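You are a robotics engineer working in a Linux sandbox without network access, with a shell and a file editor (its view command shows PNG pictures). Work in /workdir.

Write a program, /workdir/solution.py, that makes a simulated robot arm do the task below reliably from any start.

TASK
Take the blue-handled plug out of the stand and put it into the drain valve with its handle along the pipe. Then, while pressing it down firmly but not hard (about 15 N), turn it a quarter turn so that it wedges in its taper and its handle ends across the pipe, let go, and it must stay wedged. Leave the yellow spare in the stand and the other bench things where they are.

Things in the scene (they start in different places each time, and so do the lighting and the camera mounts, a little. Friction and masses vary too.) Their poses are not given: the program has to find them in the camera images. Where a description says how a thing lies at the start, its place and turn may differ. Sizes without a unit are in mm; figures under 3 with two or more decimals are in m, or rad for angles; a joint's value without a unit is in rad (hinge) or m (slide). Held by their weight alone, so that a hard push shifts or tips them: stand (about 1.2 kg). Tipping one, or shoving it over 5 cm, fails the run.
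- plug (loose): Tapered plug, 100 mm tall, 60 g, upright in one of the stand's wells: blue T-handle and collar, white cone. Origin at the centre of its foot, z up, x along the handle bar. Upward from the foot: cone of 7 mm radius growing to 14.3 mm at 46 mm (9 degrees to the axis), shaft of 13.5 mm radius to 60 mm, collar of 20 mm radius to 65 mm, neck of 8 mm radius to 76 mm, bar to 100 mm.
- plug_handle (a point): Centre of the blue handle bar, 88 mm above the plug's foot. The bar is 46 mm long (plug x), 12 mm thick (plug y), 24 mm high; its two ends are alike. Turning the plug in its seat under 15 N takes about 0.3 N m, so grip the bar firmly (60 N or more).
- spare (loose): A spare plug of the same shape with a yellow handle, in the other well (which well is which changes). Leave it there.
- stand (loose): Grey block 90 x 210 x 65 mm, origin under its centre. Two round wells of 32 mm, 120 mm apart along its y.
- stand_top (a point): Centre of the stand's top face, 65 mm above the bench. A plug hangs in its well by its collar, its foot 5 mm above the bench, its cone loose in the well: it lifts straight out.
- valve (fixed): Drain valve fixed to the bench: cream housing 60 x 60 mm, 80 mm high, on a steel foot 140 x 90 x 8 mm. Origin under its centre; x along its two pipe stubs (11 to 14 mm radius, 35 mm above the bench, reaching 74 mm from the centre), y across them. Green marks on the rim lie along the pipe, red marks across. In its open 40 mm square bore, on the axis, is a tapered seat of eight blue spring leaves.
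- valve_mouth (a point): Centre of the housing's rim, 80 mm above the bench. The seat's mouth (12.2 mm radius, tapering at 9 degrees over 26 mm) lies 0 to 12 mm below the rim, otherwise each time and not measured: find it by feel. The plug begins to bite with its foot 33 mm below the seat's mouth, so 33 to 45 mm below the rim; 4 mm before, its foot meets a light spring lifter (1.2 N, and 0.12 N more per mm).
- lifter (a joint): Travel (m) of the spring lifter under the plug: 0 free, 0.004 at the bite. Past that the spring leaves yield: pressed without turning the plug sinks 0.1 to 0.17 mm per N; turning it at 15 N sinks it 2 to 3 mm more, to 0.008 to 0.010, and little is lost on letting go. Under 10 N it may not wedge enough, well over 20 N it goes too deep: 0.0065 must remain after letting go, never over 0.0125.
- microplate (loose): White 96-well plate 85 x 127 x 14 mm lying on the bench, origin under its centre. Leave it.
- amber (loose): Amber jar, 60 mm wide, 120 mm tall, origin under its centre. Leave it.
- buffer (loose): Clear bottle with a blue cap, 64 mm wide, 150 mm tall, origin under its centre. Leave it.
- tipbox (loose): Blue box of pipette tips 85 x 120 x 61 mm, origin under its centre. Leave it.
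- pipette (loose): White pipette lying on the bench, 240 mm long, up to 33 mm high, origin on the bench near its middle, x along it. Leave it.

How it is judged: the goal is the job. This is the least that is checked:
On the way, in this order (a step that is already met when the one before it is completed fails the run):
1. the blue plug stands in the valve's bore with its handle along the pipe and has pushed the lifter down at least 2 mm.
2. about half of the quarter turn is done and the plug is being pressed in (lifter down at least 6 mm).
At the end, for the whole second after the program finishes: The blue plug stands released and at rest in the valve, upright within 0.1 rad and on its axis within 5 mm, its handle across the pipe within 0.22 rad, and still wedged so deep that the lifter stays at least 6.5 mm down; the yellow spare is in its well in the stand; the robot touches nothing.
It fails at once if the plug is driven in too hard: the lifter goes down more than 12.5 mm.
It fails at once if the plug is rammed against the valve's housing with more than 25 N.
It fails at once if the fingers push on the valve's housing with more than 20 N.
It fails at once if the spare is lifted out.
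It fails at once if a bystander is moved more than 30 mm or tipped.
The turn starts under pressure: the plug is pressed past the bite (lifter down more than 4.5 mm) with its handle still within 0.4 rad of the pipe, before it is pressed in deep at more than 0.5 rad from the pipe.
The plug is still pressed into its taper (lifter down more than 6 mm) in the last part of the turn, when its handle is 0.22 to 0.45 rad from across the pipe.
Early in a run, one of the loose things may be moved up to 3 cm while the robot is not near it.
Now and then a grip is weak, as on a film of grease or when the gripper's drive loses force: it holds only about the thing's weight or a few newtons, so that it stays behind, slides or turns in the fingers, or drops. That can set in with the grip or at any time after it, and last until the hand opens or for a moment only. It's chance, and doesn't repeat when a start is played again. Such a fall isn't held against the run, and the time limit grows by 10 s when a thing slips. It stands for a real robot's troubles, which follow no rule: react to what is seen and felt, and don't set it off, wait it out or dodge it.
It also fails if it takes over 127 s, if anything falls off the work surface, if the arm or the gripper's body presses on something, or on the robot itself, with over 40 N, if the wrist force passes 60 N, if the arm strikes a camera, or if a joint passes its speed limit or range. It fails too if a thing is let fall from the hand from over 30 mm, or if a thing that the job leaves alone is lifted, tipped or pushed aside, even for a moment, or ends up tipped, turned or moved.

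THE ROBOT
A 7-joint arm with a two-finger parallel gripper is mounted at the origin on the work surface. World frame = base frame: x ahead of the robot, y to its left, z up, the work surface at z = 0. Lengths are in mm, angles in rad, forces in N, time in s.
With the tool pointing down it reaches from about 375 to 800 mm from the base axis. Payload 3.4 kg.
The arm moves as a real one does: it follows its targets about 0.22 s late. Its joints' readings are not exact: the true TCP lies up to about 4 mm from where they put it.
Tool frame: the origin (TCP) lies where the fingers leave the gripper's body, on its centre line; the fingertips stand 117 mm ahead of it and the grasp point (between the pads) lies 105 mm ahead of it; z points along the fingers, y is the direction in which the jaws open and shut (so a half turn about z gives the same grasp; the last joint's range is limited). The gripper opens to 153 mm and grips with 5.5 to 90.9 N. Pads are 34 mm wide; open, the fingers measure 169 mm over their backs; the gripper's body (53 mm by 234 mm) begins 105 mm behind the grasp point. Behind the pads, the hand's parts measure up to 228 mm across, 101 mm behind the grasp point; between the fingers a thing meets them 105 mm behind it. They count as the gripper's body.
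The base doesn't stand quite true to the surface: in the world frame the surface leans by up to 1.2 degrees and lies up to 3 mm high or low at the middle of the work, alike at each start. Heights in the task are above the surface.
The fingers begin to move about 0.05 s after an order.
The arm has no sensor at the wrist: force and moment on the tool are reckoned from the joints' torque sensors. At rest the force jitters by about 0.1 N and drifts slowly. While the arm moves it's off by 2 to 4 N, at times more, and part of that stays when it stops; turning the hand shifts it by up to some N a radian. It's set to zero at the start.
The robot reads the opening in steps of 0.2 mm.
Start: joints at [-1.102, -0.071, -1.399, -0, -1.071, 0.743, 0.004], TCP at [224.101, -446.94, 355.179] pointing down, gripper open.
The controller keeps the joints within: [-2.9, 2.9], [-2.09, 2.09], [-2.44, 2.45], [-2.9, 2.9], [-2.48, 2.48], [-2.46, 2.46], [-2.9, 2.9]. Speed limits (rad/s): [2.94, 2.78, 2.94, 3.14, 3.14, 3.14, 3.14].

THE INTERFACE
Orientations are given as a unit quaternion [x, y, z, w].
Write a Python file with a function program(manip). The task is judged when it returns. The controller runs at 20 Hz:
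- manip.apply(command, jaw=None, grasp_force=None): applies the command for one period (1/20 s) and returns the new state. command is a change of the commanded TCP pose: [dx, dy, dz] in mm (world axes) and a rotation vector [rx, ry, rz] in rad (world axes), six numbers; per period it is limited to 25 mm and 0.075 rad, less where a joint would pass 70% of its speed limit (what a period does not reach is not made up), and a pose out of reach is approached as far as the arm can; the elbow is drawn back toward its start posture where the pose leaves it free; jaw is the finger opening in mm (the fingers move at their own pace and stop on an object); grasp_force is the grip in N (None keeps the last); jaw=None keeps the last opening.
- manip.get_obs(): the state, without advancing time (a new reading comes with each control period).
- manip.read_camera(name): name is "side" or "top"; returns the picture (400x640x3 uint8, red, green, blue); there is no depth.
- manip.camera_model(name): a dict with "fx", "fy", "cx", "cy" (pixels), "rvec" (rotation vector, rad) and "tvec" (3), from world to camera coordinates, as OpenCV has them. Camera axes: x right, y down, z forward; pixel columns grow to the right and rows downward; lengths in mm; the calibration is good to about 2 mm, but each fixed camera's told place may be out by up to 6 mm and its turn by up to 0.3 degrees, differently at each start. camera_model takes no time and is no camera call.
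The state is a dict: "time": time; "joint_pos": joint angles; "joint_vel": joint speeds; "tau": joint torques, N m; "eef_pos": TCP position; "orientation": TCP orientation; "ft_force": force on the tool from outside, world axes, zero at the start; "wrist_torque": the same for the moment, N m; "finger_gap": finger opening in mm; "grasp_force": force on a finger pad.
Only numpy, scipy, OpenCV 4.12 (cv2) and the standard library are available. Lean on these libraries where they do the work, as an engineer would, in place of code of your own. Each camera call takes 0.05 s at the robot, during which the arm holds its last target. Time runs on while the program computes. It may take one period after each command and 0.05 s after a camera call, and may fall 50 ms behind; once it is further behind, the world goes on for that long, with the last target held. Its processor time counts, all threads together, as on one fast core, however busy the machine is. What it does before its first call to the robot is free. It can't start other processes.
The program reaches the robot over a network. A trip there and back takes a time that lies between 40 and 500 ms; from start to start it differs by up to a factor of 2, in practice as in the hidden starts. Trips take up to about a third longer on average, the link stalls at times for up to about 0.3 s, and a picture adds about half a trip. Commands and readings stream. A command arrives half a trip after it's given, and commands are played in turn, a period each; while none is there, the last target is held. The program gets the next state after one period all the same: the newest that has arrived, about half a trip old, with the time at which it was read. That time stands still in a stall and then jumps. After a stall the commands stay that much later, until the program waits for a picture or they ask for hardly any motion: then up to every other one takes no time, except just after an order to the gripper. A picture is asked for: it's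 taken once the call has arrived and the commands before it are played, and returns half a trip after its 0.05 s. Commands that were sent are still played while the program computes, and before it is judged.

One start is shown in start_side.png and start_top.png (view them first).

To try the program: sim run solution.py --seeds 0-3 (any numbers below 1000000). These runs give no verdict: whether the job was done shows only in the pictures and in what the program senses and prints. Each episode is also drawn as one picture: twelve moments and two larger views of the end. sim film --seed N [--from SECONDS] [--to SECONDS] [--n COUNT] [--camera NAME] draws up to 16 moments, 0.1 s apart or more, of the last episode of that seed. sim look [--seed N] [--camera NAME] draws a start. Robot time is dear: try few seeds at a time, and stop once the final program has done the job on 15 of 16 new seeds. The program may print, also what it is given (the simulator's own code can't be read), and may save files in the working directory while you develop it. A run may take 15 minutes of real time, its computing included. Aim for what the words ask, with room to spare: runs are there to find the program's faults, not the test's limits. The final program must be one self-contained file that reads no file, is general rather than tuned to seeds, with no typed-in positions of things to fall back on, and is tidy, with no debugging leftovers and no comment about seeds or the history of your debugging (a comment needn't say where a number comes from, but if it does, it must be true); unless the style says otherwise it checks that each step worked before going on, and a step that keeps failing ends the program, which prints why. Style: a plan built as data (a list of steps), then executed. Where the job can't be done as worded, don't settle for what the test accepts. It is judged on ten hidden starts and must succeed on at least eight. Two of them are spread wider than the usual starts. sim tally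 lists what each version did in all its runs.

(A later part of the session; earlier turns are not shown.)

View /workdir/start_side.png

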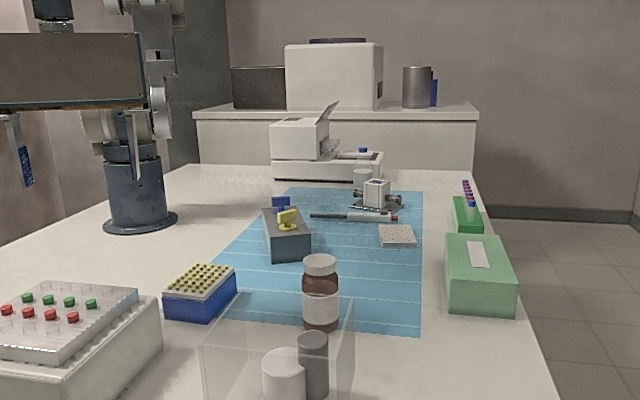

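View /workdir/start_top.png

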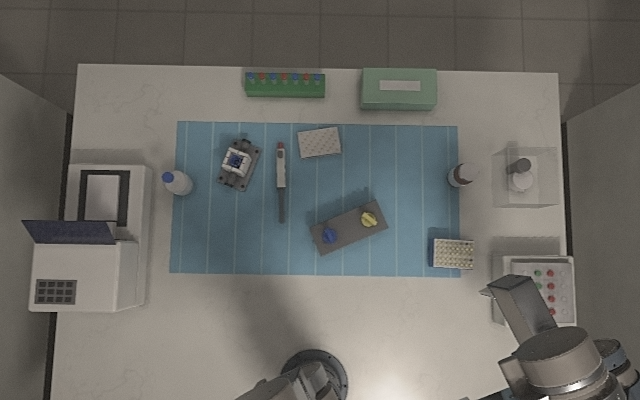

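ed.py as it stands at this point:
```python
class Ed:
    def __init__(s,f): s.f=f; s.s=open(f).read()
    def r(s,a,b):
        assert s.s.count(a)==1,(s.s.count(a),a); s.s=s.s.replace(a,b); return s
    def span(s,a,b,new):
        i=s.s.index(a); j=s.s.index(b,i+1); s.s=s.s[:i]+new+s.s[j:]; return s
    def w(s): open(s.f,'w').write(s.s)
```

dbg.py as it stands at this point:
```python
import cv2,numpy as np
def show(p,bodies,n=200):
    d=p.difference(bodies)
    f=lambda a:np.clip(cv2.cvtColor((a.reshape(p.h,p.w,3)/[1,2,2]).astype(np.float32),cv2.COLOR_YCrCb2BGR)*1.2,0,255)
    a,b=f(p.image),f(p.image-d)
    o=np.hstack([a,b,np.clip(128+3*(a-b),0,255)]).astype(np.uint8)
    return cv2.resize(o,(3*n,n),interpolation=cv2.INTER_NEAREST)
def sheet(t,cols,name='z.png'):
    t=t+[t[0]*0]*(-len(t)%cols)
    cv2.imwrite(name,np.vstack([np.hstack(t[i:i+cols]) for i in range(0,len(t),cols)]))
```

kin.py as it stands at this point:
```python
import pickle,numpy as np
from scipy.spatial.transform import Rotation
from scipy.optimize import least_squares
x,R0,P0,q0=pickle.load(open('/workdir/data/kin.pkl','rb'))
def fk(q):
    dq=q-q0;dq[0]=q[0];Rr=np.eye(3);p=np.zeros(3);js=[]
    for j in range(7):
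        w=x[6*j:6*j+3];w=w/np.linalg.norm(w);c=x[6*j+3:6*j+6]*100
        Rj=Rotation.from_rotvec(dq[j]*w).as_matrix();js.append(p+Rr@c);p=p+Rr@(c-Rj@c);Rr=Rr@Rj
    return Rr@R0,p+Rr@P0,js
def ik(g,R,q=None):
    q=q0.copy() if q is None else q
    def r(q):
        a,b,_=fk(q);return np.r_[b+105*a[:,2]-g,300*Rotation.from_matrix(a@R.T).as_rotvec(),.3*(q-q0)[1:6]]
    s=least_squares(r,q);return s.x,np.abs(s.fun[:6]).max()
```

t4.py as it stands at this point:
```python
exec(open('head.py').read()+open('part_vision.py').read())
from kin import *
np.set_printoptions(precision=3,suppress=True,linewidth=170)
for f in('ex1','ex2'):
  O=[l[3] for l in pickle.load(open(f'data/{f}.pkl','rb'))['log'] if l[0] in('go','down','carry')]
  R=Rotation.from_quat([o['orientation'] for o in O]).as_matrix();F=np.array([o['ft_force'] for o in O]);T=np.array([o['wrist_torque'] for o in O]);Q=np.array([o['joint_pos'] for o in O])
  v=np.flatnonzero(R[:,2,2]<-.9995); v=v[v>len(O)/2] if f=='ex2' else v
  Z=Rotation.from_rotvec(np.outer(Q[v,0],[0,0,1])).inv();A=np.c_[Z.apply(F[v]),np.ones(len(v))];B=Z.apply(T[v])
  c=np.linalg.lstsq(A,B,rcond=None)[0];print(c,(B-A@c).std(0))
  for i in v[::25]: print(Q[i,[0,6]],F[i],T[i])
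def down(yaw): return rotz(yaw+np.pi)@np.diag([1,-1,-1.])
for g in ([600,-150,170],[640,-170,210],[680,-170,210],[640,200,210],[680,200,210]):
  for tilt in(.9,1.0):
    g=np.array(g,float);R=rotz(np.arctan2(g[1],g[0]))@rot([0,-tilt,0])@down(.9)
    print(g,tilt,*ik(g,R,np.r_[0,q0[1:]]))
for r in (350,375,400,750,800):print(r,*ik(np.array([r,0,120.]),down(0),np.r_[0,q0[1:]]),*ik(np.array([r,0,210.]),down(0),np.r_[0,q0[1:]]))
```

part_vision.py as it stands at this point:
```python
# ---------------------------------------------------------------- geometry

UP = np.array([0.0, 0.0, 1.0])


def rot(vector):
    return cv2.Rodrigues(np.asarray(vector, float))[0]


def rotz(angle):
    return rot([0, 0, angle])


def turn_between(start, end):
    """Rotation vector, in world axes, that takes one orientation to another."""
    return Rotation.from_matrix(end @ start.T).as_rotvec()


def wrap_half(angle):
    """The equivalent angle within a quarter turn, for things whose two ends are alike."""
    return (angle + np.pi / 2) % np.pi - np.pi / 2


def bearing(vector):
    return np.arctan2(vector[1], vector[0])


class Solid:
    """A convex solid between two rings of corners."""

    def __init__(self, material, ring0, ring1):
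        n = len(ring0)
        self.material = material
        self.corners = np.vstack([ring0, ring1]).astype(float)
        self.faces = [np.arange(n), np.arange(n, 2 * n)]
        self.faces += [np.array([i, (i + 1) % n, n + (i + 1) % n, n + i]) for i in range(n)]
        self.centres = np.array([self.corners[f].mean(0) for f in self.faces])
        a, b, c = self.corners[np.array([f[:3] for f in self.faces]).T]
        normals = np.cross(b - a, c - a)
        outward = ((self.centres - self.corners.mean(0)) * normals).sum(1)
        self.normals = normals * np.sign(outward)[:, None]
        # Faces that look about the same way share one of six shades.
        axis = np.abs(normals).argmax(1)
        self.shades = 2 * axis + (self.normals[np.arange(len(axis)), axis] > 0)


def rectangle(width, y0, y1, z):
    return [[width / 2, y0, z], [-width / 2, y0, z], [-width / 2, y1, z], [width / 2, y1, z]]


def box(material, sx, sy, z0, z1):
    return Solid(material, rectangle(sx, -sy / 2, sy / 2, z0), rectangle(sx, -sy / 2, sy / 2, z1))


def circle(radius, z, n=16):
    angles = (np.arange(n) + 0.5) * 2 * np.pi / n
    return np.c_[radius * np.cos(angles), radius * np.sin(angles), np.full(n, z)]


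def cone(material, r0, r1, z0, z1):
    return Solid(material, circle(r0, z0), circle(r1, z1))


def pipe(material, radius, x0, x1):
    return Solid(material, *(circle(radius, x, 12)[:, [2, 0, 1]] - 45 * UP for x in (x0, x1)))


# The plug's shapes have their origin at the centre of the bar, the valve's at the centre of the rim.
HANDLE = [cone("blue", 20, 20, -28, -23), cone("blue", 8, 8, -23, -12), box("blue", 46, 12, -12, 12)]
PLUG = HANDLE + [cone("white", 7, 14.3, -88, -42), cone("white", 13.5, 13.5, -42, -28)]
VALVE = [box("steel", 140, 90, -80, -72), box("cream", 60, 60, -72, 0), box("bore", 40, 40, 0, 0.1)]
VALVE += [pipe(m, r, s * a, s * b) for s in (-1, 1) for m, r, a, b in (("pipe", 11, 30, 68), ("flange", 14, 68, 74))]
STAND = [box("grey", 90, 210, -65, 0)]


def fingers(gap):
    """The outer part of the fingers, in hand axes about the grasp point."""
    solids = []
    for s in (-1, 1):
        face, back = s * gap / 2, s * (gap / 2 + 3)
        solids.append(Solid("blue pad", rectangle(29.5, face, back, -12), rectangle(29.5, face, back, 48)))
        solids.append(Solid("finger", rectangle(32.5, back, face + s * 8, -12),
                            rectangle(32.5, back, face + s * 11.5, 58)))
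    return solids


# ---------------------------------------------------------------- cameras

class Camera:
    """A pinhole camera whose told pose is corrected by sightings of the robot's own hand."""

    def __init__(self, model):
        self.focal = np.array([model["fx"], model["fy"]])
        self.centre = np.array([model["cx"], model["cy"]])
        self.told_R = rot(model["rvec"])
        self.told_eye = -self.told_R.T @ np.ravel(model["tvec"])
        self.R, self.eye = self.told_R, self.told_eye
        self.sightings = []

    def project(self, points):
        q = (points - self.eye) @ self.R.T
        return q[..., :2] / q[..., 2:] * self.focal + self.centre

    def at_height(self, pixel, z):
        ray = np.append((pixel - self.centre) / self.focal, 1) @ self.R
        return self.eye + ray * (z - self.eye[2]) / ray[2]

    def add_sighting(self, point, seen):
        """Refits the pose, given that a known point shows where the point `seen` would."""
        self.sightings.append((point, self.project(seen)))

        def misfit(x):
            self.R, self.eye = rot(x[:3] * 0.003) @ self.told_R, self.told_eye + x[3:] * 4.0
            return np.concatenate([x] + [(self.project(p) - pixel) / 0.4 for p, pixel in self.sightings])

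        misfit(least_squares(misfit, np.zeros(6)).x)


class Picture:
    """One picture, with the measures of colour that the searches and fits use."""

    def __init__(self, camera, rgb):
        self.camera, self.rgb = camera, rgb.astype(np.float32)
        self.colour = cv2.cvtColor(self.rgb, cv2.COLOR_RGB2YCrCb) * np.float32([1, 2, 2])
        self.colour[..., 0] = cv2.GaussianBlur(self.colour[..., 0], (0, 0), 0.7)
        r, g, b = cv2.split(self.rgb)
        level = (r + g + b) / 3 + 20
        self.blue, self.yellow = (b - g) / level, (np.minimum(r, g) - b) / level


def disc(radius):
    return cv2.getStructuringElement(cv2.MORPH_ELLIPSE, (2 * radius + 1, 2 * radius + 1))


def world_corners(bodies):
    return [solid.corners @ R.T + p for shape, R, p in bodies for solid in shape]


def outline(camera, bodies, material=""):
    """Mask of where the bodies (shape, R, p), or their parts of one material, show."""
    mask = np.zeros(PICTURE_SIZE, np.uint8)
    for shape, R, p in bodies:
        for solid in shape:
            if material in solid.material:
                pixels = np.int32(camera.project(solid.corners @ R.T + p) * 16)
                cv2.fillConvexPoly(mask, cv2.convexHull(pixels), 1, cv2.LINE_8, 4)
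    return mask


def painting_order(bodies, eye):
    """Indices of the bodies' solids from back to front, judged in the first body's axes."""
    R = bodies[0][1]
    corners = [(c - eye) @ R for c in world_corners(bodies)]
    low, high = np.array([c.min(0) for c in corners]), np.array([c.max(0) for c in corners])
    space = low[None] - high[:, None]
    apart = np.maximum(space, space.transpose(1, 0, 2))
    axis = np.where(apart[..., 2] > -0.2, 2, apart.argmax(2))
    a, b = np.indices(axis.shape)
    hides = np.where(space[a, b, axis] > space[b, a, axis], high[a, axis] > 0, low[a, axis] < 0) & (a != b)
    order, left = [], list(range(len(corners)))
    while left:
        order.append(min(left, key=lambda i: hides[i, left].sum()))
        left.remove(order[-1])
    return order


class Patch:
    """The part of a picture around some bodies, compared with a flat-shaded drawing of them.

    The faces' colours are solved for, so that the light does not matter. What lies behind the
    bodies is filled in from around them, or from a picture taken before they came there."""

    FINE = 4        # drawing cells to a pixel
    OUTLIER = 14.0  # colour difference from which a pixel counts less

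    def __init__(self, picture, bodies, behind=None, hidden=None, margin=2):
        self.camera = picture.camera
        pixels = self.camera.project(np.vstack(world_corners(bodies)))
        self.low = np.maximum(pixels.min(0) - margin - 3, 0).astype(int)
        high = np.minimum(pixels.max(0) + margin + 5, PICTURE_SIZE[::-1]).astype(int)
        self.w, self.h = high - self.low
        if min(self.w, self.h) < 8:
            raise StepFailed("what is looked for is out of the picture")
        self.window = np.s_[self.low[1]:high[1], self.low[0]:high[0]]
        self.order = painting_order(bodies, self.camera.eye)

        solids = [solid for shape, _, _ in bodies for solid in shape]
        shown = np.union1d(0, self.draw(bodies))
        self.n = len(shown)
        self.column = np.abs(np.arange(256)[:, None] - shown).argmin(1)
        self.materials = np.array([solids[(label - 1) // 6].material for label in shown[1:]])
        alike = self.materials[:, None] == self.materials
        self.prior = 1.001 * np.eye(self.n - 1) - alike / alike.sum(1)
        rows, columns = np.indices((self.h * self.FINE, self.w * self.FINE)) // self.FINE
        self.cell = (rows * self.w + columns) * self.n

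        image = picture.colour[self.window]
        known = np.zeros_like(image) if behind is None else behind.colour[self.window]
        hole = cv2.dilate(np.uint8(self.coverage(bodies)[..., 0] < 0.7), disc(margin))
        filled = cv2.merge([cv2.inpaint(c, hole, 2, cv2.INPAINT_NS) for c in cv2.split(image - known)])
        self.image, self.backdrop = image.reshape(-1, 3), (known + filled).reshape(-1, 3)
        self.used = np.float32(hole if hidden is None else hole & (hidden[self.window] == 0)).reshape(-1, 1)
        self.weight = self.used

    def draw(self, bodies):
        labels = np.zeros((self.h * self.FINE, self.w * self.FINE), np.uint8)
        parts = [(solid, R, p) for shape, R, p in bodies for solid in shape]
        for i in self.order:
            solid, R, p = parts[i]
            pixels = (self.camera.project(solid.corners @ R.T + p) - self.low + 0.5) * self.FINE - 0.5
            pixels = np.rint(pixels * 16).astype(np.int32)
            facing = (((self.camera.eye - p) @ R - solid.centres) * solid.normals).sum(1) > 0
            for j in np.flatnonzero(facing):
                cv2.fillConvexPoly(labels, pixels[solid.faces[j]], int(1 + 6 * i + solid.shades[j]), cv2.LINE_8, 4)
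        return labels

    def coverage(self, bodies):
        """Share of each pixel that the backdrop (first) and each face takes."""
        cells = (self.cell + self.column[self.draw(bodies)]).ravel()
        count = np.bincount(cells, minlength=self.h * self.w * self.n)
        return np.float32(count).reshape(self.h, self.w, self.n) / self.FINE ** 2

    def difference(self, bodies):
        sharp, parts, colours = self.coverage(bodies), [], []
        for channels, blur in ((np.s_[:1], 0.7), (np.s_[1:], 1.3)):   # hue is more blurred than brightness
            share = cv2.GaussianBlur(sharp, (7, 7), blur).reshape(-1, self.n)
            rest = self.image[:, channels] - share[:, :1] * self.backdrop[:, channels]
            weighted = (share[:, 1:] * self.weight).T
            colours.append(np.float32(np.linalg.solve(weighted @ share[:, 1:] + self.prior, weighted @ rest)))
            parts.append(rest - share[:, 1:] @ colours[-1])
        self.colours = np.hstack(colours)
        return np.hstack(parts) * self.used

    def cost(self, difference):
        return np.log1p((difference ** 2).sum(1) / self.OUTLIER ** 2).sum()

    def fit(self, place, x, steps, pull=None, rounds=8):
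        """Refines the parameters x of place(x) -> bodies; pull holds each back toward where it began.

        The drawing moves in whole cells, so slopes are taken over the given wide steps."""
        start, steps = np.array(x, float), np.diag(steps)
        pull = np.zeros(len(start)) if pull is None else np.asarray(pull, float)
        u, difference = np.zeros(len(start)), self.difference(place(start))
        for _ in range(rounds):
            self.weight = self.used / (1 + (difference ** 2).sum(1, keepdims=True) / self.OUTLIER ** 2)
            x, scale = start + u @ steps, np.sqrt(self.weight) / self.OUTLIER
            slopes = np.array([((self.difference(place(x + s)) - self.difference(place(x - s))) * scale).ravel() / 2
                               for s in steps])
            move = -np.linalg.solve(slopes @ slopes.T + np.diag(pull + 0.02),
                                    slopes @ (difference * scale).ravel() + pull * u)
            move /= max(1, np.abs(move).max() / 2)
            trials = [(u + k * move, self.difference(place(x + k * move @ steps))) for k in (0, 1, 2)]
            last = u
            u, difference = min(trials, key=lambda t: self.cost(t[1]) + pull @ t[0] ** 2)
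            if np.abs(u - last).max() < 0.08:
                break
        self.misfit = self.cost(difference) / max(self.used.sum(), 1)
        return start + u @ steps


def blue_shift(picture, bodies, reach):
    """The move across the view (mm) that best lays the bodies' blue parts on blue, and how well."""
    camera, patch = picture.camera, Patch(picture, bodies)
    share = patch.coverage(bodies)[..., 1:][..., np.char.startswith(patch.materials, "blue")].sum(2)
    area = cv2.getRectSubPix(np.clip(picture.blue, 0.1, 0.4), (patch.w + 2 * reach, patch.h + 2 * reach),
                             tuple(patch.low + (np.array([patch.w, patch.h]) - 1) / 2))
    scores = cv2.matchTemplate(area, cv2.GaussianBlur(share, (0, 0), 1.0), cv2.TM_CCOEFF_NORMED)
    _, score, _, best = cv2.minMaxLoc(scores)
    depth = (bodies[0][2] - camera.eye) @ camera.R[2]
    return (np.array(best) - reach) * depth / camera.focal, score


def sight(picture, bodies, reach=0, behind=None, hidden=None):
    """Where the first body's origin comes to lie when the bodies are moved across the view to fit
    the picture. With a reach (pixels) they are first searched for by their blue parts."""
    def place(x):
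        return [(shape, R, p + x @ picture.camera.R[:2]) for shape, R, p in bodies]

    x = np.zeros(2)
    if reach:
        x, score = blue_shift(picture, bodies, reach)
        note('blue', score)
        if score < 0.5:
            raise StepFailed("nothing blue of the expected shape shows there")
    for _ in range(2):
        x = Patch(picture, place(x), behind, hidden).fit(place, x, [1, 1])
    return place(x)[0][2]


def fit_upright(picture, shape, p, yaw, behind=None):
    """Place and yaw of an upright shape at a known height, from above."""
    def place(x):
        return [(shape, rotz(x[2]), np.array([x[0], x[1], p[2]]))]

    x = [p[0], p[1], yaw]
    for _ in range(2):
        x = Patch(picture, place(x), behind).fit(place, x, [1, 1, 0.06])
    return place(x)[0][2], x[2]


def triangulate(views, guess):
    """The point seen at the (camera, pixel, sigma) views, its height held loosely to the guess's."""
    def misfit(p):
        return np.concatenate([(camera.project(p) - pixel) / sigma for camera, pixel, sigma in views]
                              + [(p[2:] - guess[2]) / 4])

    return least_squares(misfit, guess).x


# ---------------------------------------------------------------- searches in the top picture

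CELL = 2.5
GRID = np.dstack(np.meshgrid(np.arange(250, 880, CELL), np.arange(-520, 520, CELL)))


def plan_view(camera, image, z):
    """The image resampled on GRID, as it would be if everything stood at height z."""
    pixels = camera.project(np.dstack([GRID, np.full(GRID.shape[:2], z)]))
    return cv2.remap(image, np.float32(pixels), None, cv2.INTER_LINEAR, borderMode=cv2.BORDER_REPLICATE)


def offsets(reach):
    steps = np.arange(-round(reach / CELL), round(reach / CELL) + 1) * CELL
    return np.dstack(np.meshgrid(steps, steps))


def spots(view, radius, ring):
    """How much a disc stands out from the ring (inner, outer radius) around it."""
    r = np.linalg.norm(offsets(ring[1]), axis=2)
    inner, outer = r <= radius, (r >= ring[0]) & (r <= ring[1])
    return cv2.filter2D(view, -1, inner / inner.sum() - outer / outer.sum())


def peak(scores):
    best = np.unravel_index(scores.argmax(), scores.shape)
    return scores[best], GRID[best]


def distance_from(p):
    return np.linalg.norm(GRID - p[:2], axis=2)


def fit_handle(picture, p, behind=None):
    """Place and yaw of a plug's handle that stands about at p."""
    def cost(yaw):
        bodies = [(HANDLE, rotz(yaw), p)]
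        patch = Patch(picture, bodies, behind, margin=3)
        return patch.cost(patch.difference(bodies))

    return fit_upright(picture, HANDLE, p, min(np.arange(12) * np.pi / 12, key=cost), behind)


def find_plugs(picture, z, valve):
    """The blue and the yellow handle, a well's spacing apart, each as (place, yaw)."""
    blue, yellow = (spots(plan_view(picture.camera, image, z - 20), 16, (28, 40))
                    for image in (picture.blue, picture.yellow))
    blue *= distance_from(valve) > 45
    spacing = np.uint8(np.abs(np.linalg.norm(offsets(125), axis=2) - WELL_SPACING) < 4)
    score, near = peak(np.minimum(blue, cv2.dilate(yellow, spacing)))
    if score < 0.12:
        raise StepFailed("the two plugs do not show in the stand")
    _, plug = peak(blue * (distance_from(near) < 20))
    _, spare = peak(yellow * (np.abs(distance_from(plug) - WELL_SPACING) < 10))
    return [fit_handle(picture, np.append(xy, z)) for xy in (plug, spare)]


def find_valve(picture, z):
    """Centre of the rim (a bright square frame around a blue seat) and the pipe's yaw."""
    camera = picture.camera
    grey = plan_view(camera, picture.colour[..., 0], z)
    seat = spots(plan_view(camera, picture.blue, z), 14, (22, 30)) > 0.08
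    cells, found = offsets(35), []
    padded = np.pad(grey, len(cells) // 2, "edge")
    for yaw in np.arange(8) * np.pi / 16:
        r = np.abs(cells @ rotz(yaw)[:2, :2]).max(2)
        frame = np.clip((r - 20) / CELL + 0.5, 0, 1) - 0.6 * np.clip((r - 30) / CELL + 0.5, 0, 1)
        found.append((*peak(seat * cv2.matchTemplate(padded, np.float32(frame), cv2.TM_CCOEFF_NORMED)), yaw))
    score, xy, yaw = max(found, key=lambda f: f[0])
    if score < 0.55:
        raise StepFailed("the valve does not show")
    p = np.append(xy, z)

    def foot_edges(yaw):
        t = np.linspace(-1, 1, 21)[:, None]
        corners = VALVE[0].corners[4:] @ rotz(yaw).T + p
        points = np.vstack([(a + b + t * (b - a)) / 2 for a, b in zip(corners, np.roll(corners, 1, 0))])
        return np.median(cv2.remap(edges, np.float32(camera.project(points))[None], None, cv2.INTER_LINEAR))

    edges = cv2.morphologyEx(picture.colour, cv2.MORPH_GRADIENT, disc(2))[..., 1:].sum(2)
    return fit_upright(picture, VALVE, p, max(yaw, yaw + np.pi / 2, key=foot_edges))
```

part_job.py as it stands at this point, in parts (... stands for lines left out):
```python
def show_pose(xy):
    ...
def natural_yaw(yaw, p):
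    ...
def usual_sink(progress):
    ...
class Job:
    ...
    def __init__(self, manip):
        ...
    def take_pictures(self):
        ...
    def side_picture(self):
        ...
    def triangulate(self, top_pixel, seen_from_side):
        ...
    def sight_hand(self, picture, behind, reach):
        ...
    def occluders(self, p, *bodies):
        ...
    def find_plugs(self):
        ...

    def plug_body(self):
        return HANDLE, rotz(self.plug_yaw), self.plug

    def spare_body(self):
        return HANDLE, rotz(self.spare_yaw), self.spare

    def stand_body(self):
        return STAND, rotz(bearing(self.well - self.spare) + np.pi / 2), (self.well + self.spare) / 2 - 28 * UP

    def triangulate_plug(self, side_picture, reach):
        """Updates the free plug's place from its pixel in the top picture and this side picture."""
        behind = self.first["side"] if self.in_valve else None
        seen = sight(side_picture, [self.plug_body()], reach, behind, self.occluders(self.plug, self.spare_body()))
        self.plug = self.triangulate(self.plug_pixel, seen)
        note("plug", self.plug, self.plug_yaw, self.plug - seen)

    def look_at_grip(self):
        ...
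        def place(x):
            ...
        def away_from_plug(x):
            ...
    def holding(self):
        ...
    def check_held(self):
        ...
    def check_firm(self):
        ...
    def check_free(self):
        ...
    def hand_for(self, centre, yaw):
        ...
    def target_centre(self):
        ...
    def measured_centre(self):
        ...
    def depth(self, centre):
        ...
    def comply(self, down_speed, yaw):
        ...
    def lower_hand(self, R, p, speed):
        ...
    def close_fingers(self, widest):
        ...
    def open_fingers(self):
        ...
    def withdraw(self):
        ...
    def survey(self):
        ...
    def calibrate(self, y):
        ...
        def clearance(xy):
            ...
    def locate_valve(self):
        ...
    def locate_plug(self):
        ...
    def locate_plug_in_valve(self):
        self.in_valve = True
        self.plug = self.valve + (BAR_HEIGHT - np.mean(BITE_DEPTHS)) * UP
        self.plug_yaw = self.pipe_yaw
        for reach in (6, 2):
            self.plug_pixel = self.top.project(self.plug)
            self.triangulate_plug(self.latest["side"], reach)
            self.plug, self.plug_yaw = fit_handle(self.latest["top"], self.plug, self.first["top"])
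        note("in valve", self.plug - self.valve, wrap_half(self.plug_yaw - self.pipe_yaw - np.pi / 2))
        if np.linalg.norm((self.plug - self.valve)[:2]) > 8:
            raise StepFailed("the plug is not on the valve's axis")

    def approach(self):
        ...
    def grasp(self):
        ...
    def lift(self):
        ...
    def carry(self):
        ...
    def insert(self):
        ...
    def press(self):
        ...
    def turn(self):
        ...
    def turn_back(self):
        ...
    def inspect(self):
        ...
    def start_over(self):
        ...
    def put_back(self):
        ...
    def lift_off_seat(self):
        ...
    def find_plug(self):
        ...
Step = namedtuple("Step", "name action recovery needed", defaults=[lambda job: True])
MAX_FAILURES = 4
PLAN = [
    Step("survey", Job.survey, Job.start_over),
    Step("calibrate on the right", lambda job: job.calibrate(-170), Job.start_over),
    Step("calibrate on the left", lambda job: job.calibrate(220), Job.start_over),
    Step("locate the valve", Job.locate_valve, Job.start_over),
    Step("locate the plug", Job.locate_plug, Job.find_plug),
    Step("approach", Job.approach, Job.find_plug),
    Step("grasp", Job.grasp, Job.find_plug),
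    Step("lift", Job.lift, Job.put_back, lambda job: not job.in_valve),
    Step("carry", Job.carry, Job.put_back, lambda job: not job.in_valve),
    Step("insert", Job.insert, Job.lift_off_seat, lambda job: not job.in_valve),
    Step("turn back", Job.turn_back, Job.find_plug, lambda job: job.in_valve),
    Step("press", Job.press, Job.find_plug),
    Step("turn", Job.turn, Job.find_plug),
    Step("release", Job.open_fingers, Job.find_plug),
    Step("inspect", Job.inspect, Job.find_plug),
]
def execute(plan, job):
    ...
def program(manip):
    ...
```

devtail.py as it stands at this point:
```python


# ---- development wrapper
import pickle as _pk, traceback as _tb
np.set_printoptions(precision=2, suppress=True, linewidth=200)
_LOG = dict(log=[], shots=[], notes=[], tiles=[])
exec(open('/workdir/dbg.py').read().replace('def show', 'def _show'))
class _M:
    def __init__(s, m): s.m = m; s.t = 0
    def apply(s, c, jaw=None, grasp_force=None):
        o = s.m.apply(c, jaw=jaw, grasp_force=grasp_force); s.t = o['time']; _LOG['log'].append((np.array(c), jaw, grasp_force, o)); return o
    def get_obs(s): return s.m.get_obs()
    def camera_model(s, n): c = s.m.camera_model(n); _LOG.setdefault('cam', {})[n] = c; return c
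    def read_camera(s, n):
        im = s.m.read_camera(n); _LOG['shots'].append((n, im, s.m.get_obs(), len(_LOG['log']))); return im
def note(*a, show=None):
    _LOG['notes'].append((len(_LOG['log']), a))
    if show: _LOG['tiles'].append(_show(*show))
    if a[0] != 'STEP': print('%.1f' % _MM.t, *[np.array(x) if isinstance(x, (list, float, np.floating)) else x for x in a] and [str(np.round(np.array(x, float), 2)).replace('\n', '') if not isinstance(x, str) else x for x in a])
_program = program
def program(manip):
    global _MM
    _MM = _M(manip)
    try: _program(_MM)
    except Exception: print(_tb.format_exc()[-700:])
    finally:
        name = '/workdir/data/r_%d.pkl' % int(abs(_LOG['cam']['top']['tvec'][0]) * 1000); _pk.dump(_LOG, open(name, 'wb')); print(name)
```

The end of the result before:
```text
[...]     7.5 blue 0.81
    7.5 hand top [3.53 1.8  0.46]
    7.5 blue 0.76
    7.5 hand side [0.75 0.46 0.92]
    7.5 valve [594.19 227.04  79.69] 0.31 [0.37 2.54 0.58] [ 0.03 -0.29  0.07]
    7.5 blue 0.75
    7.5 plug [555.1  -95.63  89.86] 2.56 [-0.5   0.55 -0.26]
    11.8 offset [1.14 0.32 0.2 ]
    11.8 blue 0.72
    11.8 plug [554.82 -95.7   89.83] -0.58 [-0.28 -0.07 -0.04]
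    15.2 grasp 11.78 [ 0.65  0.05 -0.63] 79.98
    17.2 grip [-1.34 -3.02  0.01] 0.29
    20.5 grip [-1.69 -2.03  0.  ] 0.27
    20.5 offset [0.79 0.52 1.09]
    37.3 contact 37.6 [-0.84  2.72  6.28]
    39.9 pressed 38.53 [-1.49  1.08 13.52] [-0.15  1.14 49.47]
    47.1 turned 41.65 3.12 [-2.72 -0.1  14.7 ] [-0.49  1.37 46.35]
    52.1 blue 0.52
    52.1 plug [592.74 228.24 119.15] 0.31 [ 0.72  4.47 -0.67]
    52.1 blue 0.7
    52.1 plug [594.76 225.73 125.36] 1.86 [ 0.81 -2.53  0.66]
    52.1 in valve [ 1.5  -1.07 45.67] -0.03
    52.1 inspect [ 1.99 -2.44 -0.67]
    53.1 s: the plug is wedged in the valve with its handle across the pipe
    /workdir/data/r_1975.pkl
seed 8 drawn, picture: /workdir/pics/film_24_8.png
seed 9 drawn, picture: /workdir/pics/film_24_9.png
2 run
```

```bash
cd /workdir; python3 - <<'E'
from ed import Ed
e=Ed('part_vision.py')
e.r("rot(x[:3] * 0.003) @ self.told_R, self.told_eye + x[3:] * 4.0","rot(x[:3] * 0.004) @ self.told_R, self.told_eye + x[3:] * 5.0")
e.r("- pixel) / 0.4 for p, pixel","- pixel) / 0.3 for p, pixel")
e.r("if score < 0.5:\n            raise StepFailed(\"nothing","if score < 0.45:\n            raise StepFailed(\"nothing")
e.w()
e=Ed('part_job.py')
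e.span("        behind = self.first[\"side\"] if","        self.plug = self.triangulate",'''        hidden = self.occluders(self.plug, self.spare_body())
        if self.in_valve:
            hidden |= outline(self.side, [self.valve_body()])
            seen = sight(side_picture, [(PLUG, rotz(self.plug_yaw), self.plug)], reach, self.first["side"], hidden)
        else:
            seen = sight(side_picture, [self.plug_body()], reach, hidden=hidden)
''')
e.r("    def stand_body(self):","    def valve_body(self):\n        return VALVE, rotz(self.pipe_yaw), self.valve\n\n    def stand_body(self):")
e.span("        self.plug = self.valve + (BAR_HEIGHT - np.mean","        note(\"in valve\"",'''        guess = self.valve + (BAR_HEIGHT - np.mean(BITE_DEPTHS)) * UP
        self.plug, self.plug_yaw = fit_handle(self.latest["top"], guess, self.first["top"])
        self.plug_pixel = self.top.project(self.plug)
        self.triangulate_plug(self.latest["side"], 5)
''')
e.w()
e=Ed('devtail.py')
e.r("        o = s.m.apply(","""        if DROP and s.mark is not None:
            k = len(_LOG['log']) - s.mark - DROP[1] - int(abs(_LOG['cam']['top']['tvec'][0]) * 1000) % DROP[2]
            if k == 0: jaw = 15
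            if k == 8: jaw = 0
        o = s.m.apply(""")
e.r("s.t = 0","s.t = 0; s.mark = None")
e.r("    if show:","    if DROP and a[:2] == ('STEP', DROP[0]) and _MM.mark is None: _MM.mark = len(_LOG['log'])\n    if a[0] in QUIET: return\n    if show:")
e.w()
E
cat > mk.sh <<'E'
cat head.py part_vision.py part_arm.py part_job.py devtail.py > dev.py; echo "DROP=${1:-None}; QUIET=${2:-()}" >> dev.py
E
sh mk.sh "('carry',12,12)" "('hand',)"; sim run dev.py --seeds 12-15
```

```text
seed 12: ran (27.23 s, 1.1 s of it while the program computed)
  peaks (forces smoothed over 0.04 s; joint_speed as a share of its limit): {'wrist_N': 4.18, 'joint_speed': 0.25}
  printed:
    4.4 blue 0.96
    4.4 blue 0.98
    8.4 blue 0.92
    8.4 blue 0.97
    8.4 valve [565.14 363.27  80.55] -0.39 [0.51 3.08 1.17] [-0.11 -0.88  0.16]
    8.4 blue 0.95
    8.4 plug [ 463.66 -215.62   89.85] 0.1 [-0.06  0.37 -0.14]
    13.1 offset [ 0.7   0.1  -0.09]
    13.1 blue 0.97
    13.1 plug [ 463.95 -215.46   90.15] 0.1 [-0.01 -0.   -0.  ]
    17.0 grasp 11.78 [-0.13 -0.31  3.52] 79.94
    19.2 grip [-0.51 -3.74  0.01] 0.34
    21.1 s: 'carry' failed: the plug is not held squarely: the fingers are 14.5 mm apart
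    24.2 blue -0.05
    24.2 blue 0.0
    25.5 s: giving up: the plug is neither in the stand nor in the valve
    /workdir/data/r_19080.pkl
seed 13: ran (28.72 s, 0.91 s of it while the program computed)
  peaks (forces smoothed over 0.04 s; joint_speed as a share of its limit): {'wrist_N': 1.79, 'joint_speed': 0.25}
  printed:
    4.5 blue 0.92
    4.5 blue 0.95
    8.6 blue 0.87
    8.6 blue 0.94
    8.6 valve [455.61 110.14  78.91] 0.16 [0.58 1.98 0.91] [-0.01  0.03 -0.01]
    8.6 blue 0.85
    8.6 plug [ 572.85 -248.26   88.  ] 0.2 [-0.01  0.4  -0.15]
    13.5 offset [-0.36 -0.07  0.  ]
    13.5 blue 0.81
    13.5 plug [ 572.91 -248.24   88.01] 0.2 [0.06 0.02 0.  ]
    17.6 grasp 11.78 [ 0.82  0.51 -0.66] 79.94
    19.8 grip [-0.17 -2.15  0.01] 0.33
    21.8 s: 'carry' failed: the plug is not held squarely: the fingers are 13.6 mm apart
    25.4 blue 0.0
    27.1 s: giving up: the plug is neither in the stand nor in the valve
    /workdir/data/r_1069.pkl
seed 14: ran (45.1 s, 1.1 s of it while the program computed)
  peaks (forces smoothed over 0.04 s; joint_speed as a share of its limit): {'wrist_N': 4.31, 'joint_speed': 0.32}
  printed:
    4.9 blue 0.96
    4.9 blue 0.96
    9.2 blue 0.88
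    9.2 blue 0.94
    9.2 valve [457.13 208.7   78.93] -0.26 [0.25 2.47 1.02] [-0.14 -0.   -0.02]
    9.2 blue 0.84
    9.2 plug [588.11 -43.72  90.39] -0.06 [-0.28  0.52 -0.2 ]
    14.2 offset [ 1.13  0.1  -0.45]
    14.2 blue 0.84
    14.2 plug [588.53 -43.63  90.35] -0.06 [-0.31 -0.07 -0.04]
    19.9 s: 'grasp' failed: the grip is weak
    24.2 blue 0.83
    24.2 plug [588.49 -44.74  90.18] -0.02 [-0.24  0.57 -0.2 ]
    29.2 offset [ 1.13  0.1  -0.45]
    29.2 blue 0.83
    29.2 plug [588.48 -44.73  90.3 ] -0.02 [-0.14 -0.06 -0.01]
    33.4 grasp 11.78 [-0.28  0.16  1.87] 80.24
    35.6 grip [-0.06 -3.07  0.01] 0.37
    37.8 s: 'carry' failed: the plug is not held squarely: the fingers are 14.0 mm apart
    41.9 blue -0.03
    41.9 blue -0.01
    43.4 s: giving up: the plug is neither in the stand nor in the valve
    /workdir/data/r_28093.pkl
seed 15: ran (28.57 s, 1.16 s of it while the program computed)
  peaks (forces smoothed over 0.04 s; joint_speed as a share of its limit): {'wrist_N': 1.3, 'joint_speed': 0.39}
  printed:
    4.3 blue 0.96
    4.3 blue 0.93
    8.3 blue 0.86
    8.3 blue 0.85
    8.3 valve [565.69 165.33  80.23] -0.18 [0.39 1.72 2.37] [-0.91 -0.66 -0.05]
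    8.3 blue 0.96
    8.3 plug [629.75  24.71  90.04] 0.27 [-0.17  0.77 -0.25]
    12.4 offset [ 1.31  0.09 -0.56]
    12.4 blue 0.95
    12.4 plug [629.52  24.68  90.21] 0.27 [-0.01 -0.04  0.01]
    16.1 grasp 11.78 [ 0.44 -0.07 -0.8 ] 79.98
    18.2 grip [ 1.53 -2.48  0.  ] 0.34
    21.4 s: 'carry' failed: the plug is not held squarely: the fingers are 0.5 mm apart
    25.7 blue 0.0
    26.9 s: giving up: the plug is neither in the stand nor in the valve
    /workdir/data/r_2186.pkl
seed 12 drawn, picture: /workdir/pics/film_28_12.png
seed 13 drawn, picture: /workdir/pics/film_28_13.png
seed 14 drawn, picture: /workdir/pics/film_28_14.png
seed 15 drawn, picture: /workdir/pics/film_28_15.png
4 run
```

```bash
cd /workdir; mkdir -p drops; python3 - <<'E'
import pickle,numpy as np,shutil
from dbg import *
t=[]
for f in '19080 1069 28093 2186'.split():
    shutil.copy(f'data/r_{f}.pkl','drops')
    d=pickle.load(open(f'data/r_{f}.pkl','rb'))
    a,b=d['shots'][-2][1],d['shots'][-1][1]
    t.append(cv2.resize(np.hstack([a[110:290,160:480,::-1],b[140:320,190:460,::-1]]),None,fx=2.6,fy=2.6,interpolation=cv2.INTER_CUBIC))
sheet(t,1)
d=pickle.load(open(f'data/r_28093.pkl','rb'))
for l in d['log'][::2]:
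    o=l[3]
    if 17<o['time']<20: print('%.2f'%o['time'],l[1],l[2],o['finger_gap'],'%.1f'%o['grasp_force'])
E
```

View /workdir/z.png

```text
17.05 27.0 8 59.94700000000001 0.0
17.15 23.0 8 59.94700000000001 0.0
17.26 19.0 8 59.94700000000001 0.0
17.35 15.0 8 59.94700000000001 0.0
17.45 11.0 8 59.94700000000001 0.0
17.52 7.0 8 57.531000000000006 0.0
17.65 3.0 8 34.126000000000005 0.0
17.75 None None 22.65 0.0
17.84 None None 18.271 0.0
17.96 None None 13.137 0.1
18.05 None None 11.929 8.0
18.15 None None 11.929 8.0
18.26 None None 11.929 1.6
18.35 None None 11.929 1.5
18.45 None None 11.929 1.5
18.53 None None 11.929 1.5
18.65 None None 11.929 1.5
18.75 None None 11.929 1.5
18.85 None None 11.929 1.5
18.95 None None 11.929 1.5
19.05 None None 11.929 1.5
19.15 None None 11.929 1.5
19.25 None None 11.929 1.5
19.35 None None 11.929 1.5
19.46 None None 11.929 1.5
19.55 None None 11.929 1.5
19.64 None None 11.929 1.5
19.76 None None 11.929 1.5
19.86 None None 11.929 1.5
19.95 12.0 None 11.929 1.5
```

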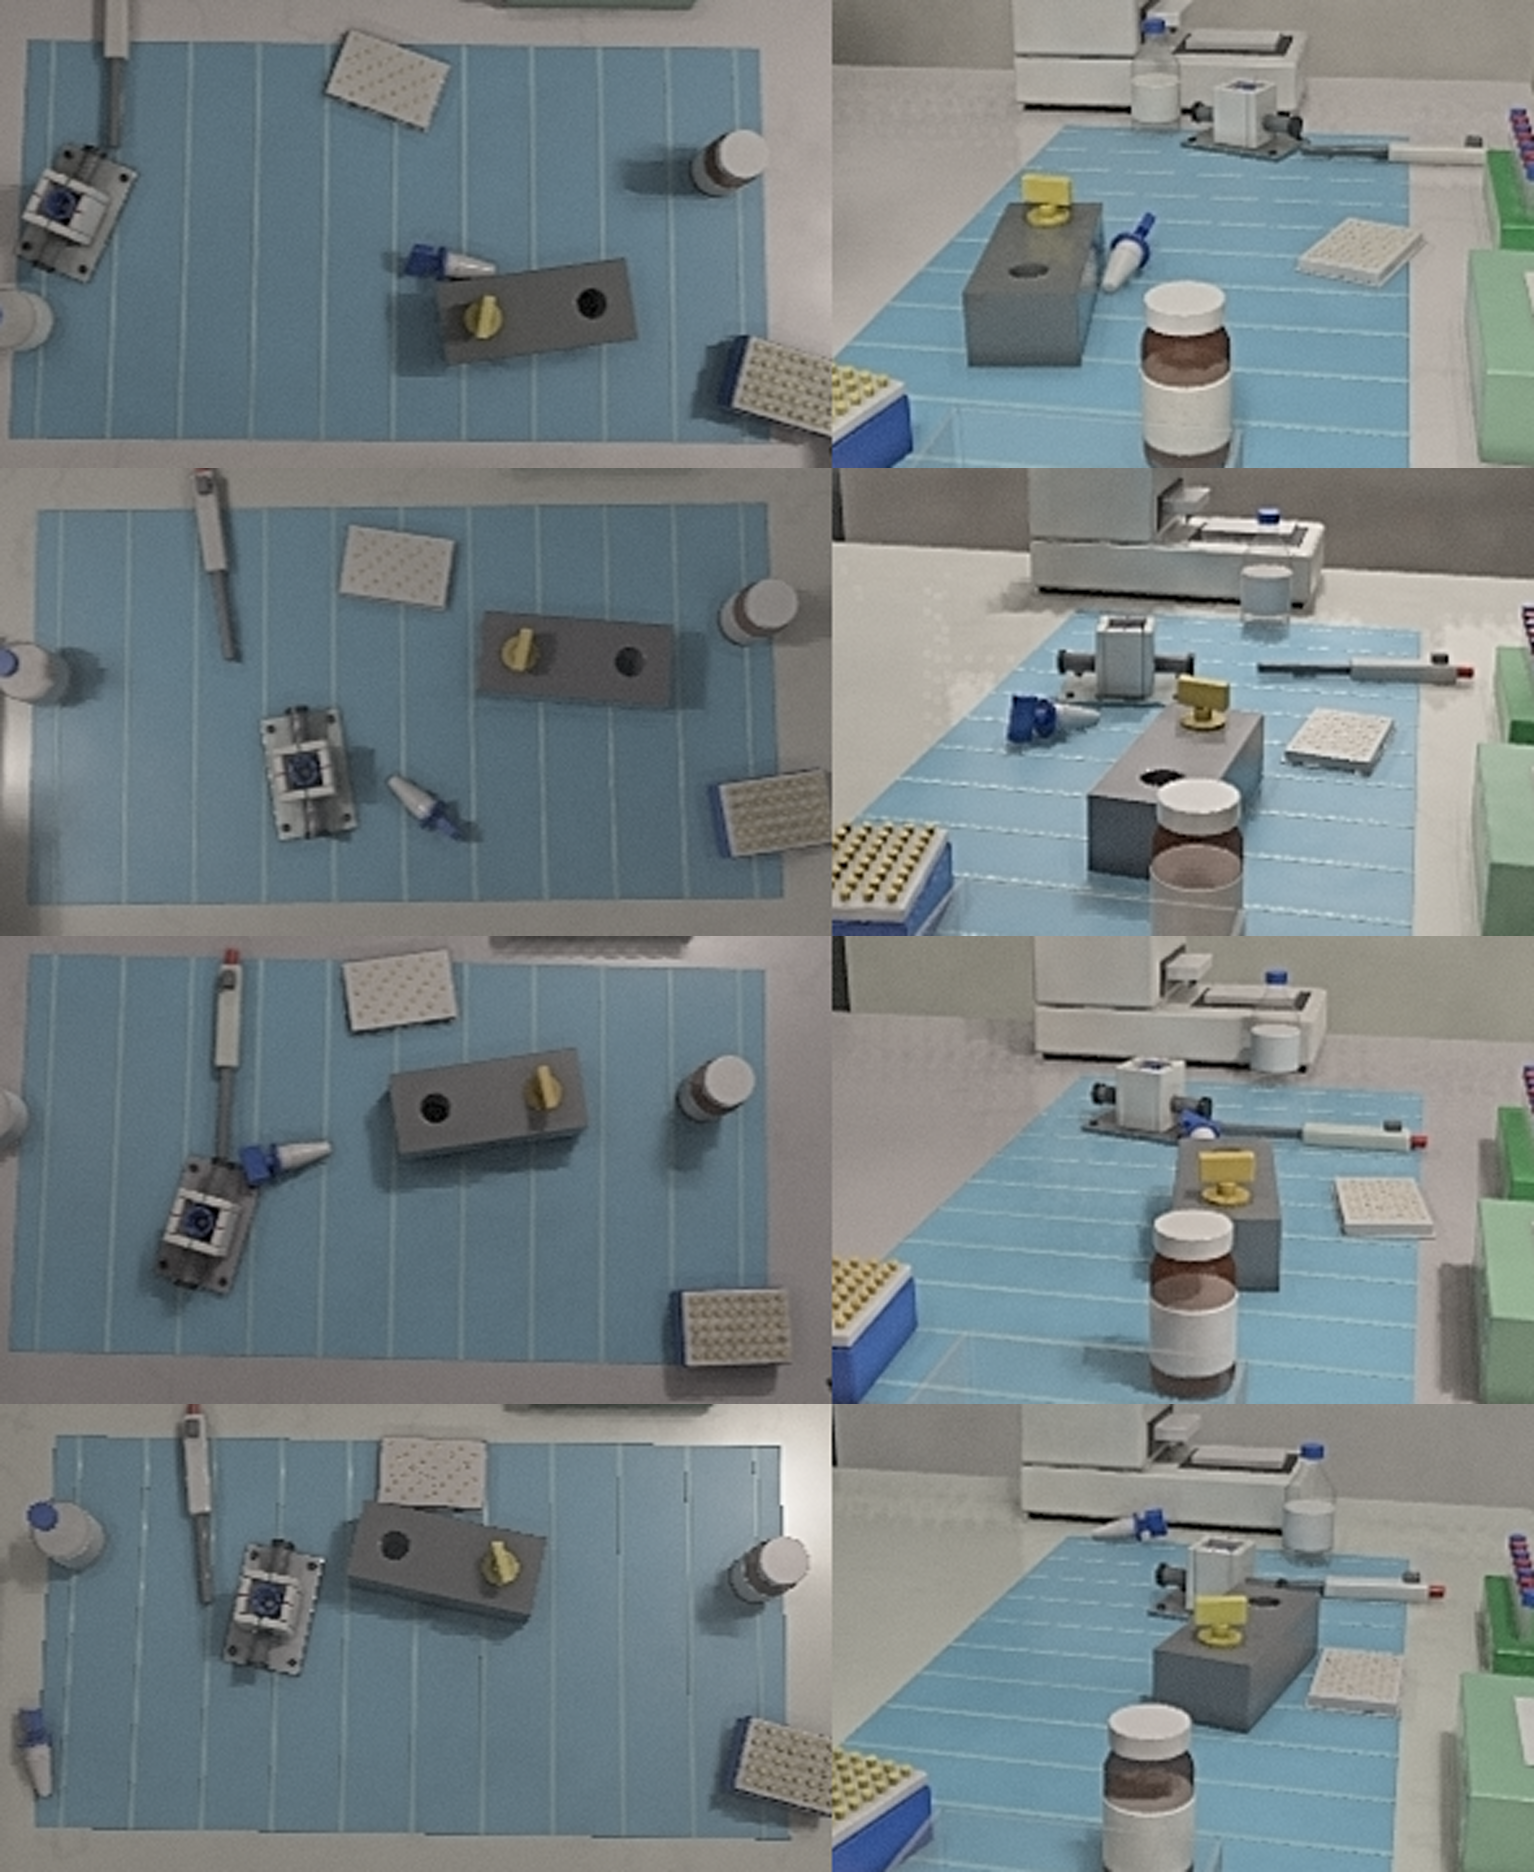

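```bash
cd /workdir; cat > t6.py <<'E'
exec(open('head.py').read()+open('part_vision.py').read())
from kin import *
np.set_printoptions(precision=2,suppress=True,linewidth=170)
HA=np.diag([-1.,1,-1])
def path(q,poses):
    worst=np.zeros(7);e=0;step=0
    for R,p in poses:
        q2,err=ik(p,R@HA,q);worst=np.maximum(worst,abs(q2));step=max(step,abs(q2-q).max()) if len(poses)>1 else 0;e=max(e,err);q=q2
    return q,worst,e,step
lim=np.array([2.9,2.09,2.44,2.9,2.48,2.46,2.9])
for r in(420,500,580,660):
  for az in(-.8,-1.05,-1.3):
    for flip in (0,1):
      p=np.array([r,0,115.]);W=np.pi+az   # direction the wrist swings to
      yaw=W-np.pi*flip;q=np.r_[0,q0[1:6],-((yaw+np.pi)%(2*np.pi)-np.pi)]
      q,_=ik(p,rotz(yaw)@HA,q)
      q,w,e,st=path(q,[(rotz(W)@rot([0,t,0])@rotz(np.pi*flip),p) for t in np.linspace(0,1.01,11)])
      print(r,az,flip,q,'margin %.2f'%(lim-w).min(),'%.1f %.2f'%(e,st),fk(q)[2][4].round())
for r in (330,380,450,750):
  for W in (0,np.pi/2,np.pi):
    R=rotz(W)@rot([0,.35,0])@rotz(-W);q,e=ik(np.array([r,0,20.]),R@HA,np.r_[0,q0[1:]]);print(r,W,q,'%.1f'%e)
E
python3 t6.py
```

```text
420 -0.8 0 [ 1.17 -0.37 -2.41 -0.9  -1.3   0.32 -0.97] margin 0.03 0.0 0.16 [110. 267. 398.]
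420 -0.8 1 [ 1.17 -0.37 -2.41 -0.9  -1.3   0.32  2.17] margin 0.03 0.0 0.16 [110. 267. 398.]
420 -1.05 0 [ 1.04 -0.1  -2.16 -0.83 -1.2   0.49 -0.88] margin 0.28 0.0 0.14 [181. 313. 408.]
420 -1.05 1 [ 1.04 -0.1  -2.16 -0.83 -1.2   0.49  2.26] margin 0.28 0.0 0.14 [181. 313. 408.]
420 -1.3 0 [ 0.92  0.12 -1.92 -0.77 -1.15  0.64 -0.82] margin 0.48 0.0 0.12 [261. 344. 414.]
420 -1.3 1 [ 0.92  0.12 -1.92 -0.77 -1.15  0.64  2.32] margin 0.48 0.0 0.12 [261. 344. 414.]
500 -0.8 0 [ 0.95 -0.21 -2.29 -1.   -1.12  0.32 -1.05] margin 0.15 0.0 0.15 [187. 266. 396.]
500 -0.8 1 [ 0.95 -0.21 -2.29 -1.   -1.12  0.32  2.09] margin 0.15 0.0 0.15 [187. 266. 396.]
500 -1.05 0 [ 0.88  0.05 -2.02 -0.92 -1.08  0.49 -0.96] margin 0.42 0.0 0.12 [257. 313. 404.]
500 -1.05 1 [ 0.88  0.05 -2.02 -0.92 -1.08  0.49  2.18] margin 0.42 0.0 0.12 [257. 313. 404.]
500 -1.3 0 [ 0.79  0.27 -1.76 -0.84 -1.06  0.66 -0.9 ] margin 0.66 0.0 0.11 [335. 343. 410.]
500 -1.3 1 [ 0.79  0.27 -1.76 -0.84 -1.06  0.66  2.24] margin 0.66 0.0 0.11 [335. 343. 410.]
580 -0.8 0 [ 0.77 -0.03 -2.13 -1.07 -0.98  0.32 -1.11] margin 0.31 0.0 0.15 [266. 266. 394.]
580 -0.8 1 [ 0.77 -0.03 -2.13 -1.07 -0.98  0.32  2.04] margin 0.31 0.0 0.15 [266. 266. 394.]
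580 -1.05 0 [ 0.75  0.22 -1.85 -0.98 -0.98  0.5  -1.04] margin 0.59 0.0 0.12 [333. 313. 401.]
580 -1.05 1 [ 0.75  0.22 -1.85 -0.98 -0.98  0.5   2.1 ] margin 0.59 0.0 0.12 [333. 313. 401.]
580 -1.3 0 [ 0.69  0.44 -1.56 -0.89 -0.97  0.69 -0.99] margin 0.86 0.0 0.10 [408. 340. 405.]
580 -1.3 1 [ 0.69  0.44 -1.56 -0.89 -0.97  0.69  2.15] margin 0.75 0.0 0.10 [408. 340. 405.]
660 -0.8 0 [ 0.65  0.17 -1.93 -1.12 -0.88  0.33 -1.16] margin 0.51 0.0 0.15 [344. 266. 392.]
660 -0.8 1 [ 0.65  0.17 -1.93 -1.12 -0.88  0.33  1.98] margin 0.51 0.0 0.15 [344. 266. 392.]
660 -1.05 0 [ 0.64  0.39 -1.64 -1.02 -0.89  0.53 -1.11] margin 0.80 0.0 0.11 [409. 310. 397.]
660 -1.05 1 [ 0.64  0.39 -1.64 -1.02 -0.89  0.53  2.03] margin 0.80 0.0 0.11 [409. 310. 397.]
660 -1.3 0 [ 0.6   0.61 -1.34 -0.93 -0.88  0.75 -1.07] margin 1.06 0.0 0.10 [480. 335. 399.]
660 -1.3 1 [ 0.6   0.61 -1.34 -0.93 -0.88  0.75  2.07] margin 0.83 0.0 0.10 [480. 335. 399.]
330 0 [ 0.   -0.   -1.84  0.   -1.09  0.57  0.  ] 0.0
330 1.5707963267948966 [ 0.48 -0.35 -2.16 -0.31 -1.16  0.35  0.52] 0.0
330 3.141592653589793 [ 0.01 -1.02 -2.52 -0.   -1.48 -0.19  0.01] 0.0
380 0 [ 0.    0.14 -1.69  0.   -1.03  0.63  0.  ] 0.0
380 1.5707963267948966 [ 0.42 -0.2  -2.04 -0.32 -1.07  0.38  0.48] 0.0
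380 3.141592653589793 [ 0.01 -0.83 -2.44 -0.   -1.26 -0.07  0.01] 0.0
450 0 [ 0.    0.33 -1.48  0.   -0.97  0.72  0.  ] 0.0
450 1.5707963267948966 [ 0.35 -0.   -1.86 -0.33 -0.98  0.44  0.43] 0.0
450 3.141592653589793 [ 0.01 -0.56 -2.3  -0.   -1.02  0.03  0.01] 0.0
750 0 [ 0.    1.4  -0.12  0.   -0.17  1.8   0.  ] 0.0
750 1.5707963267948966 [ 0.2   0.84 -0.87 -0.34 -0.64  0.87  0.24] 0.0
750 3.141592653589793 [ 0.    0.39 -1.44 -0.   -0.65  0.31  0.  ] 0.0
```

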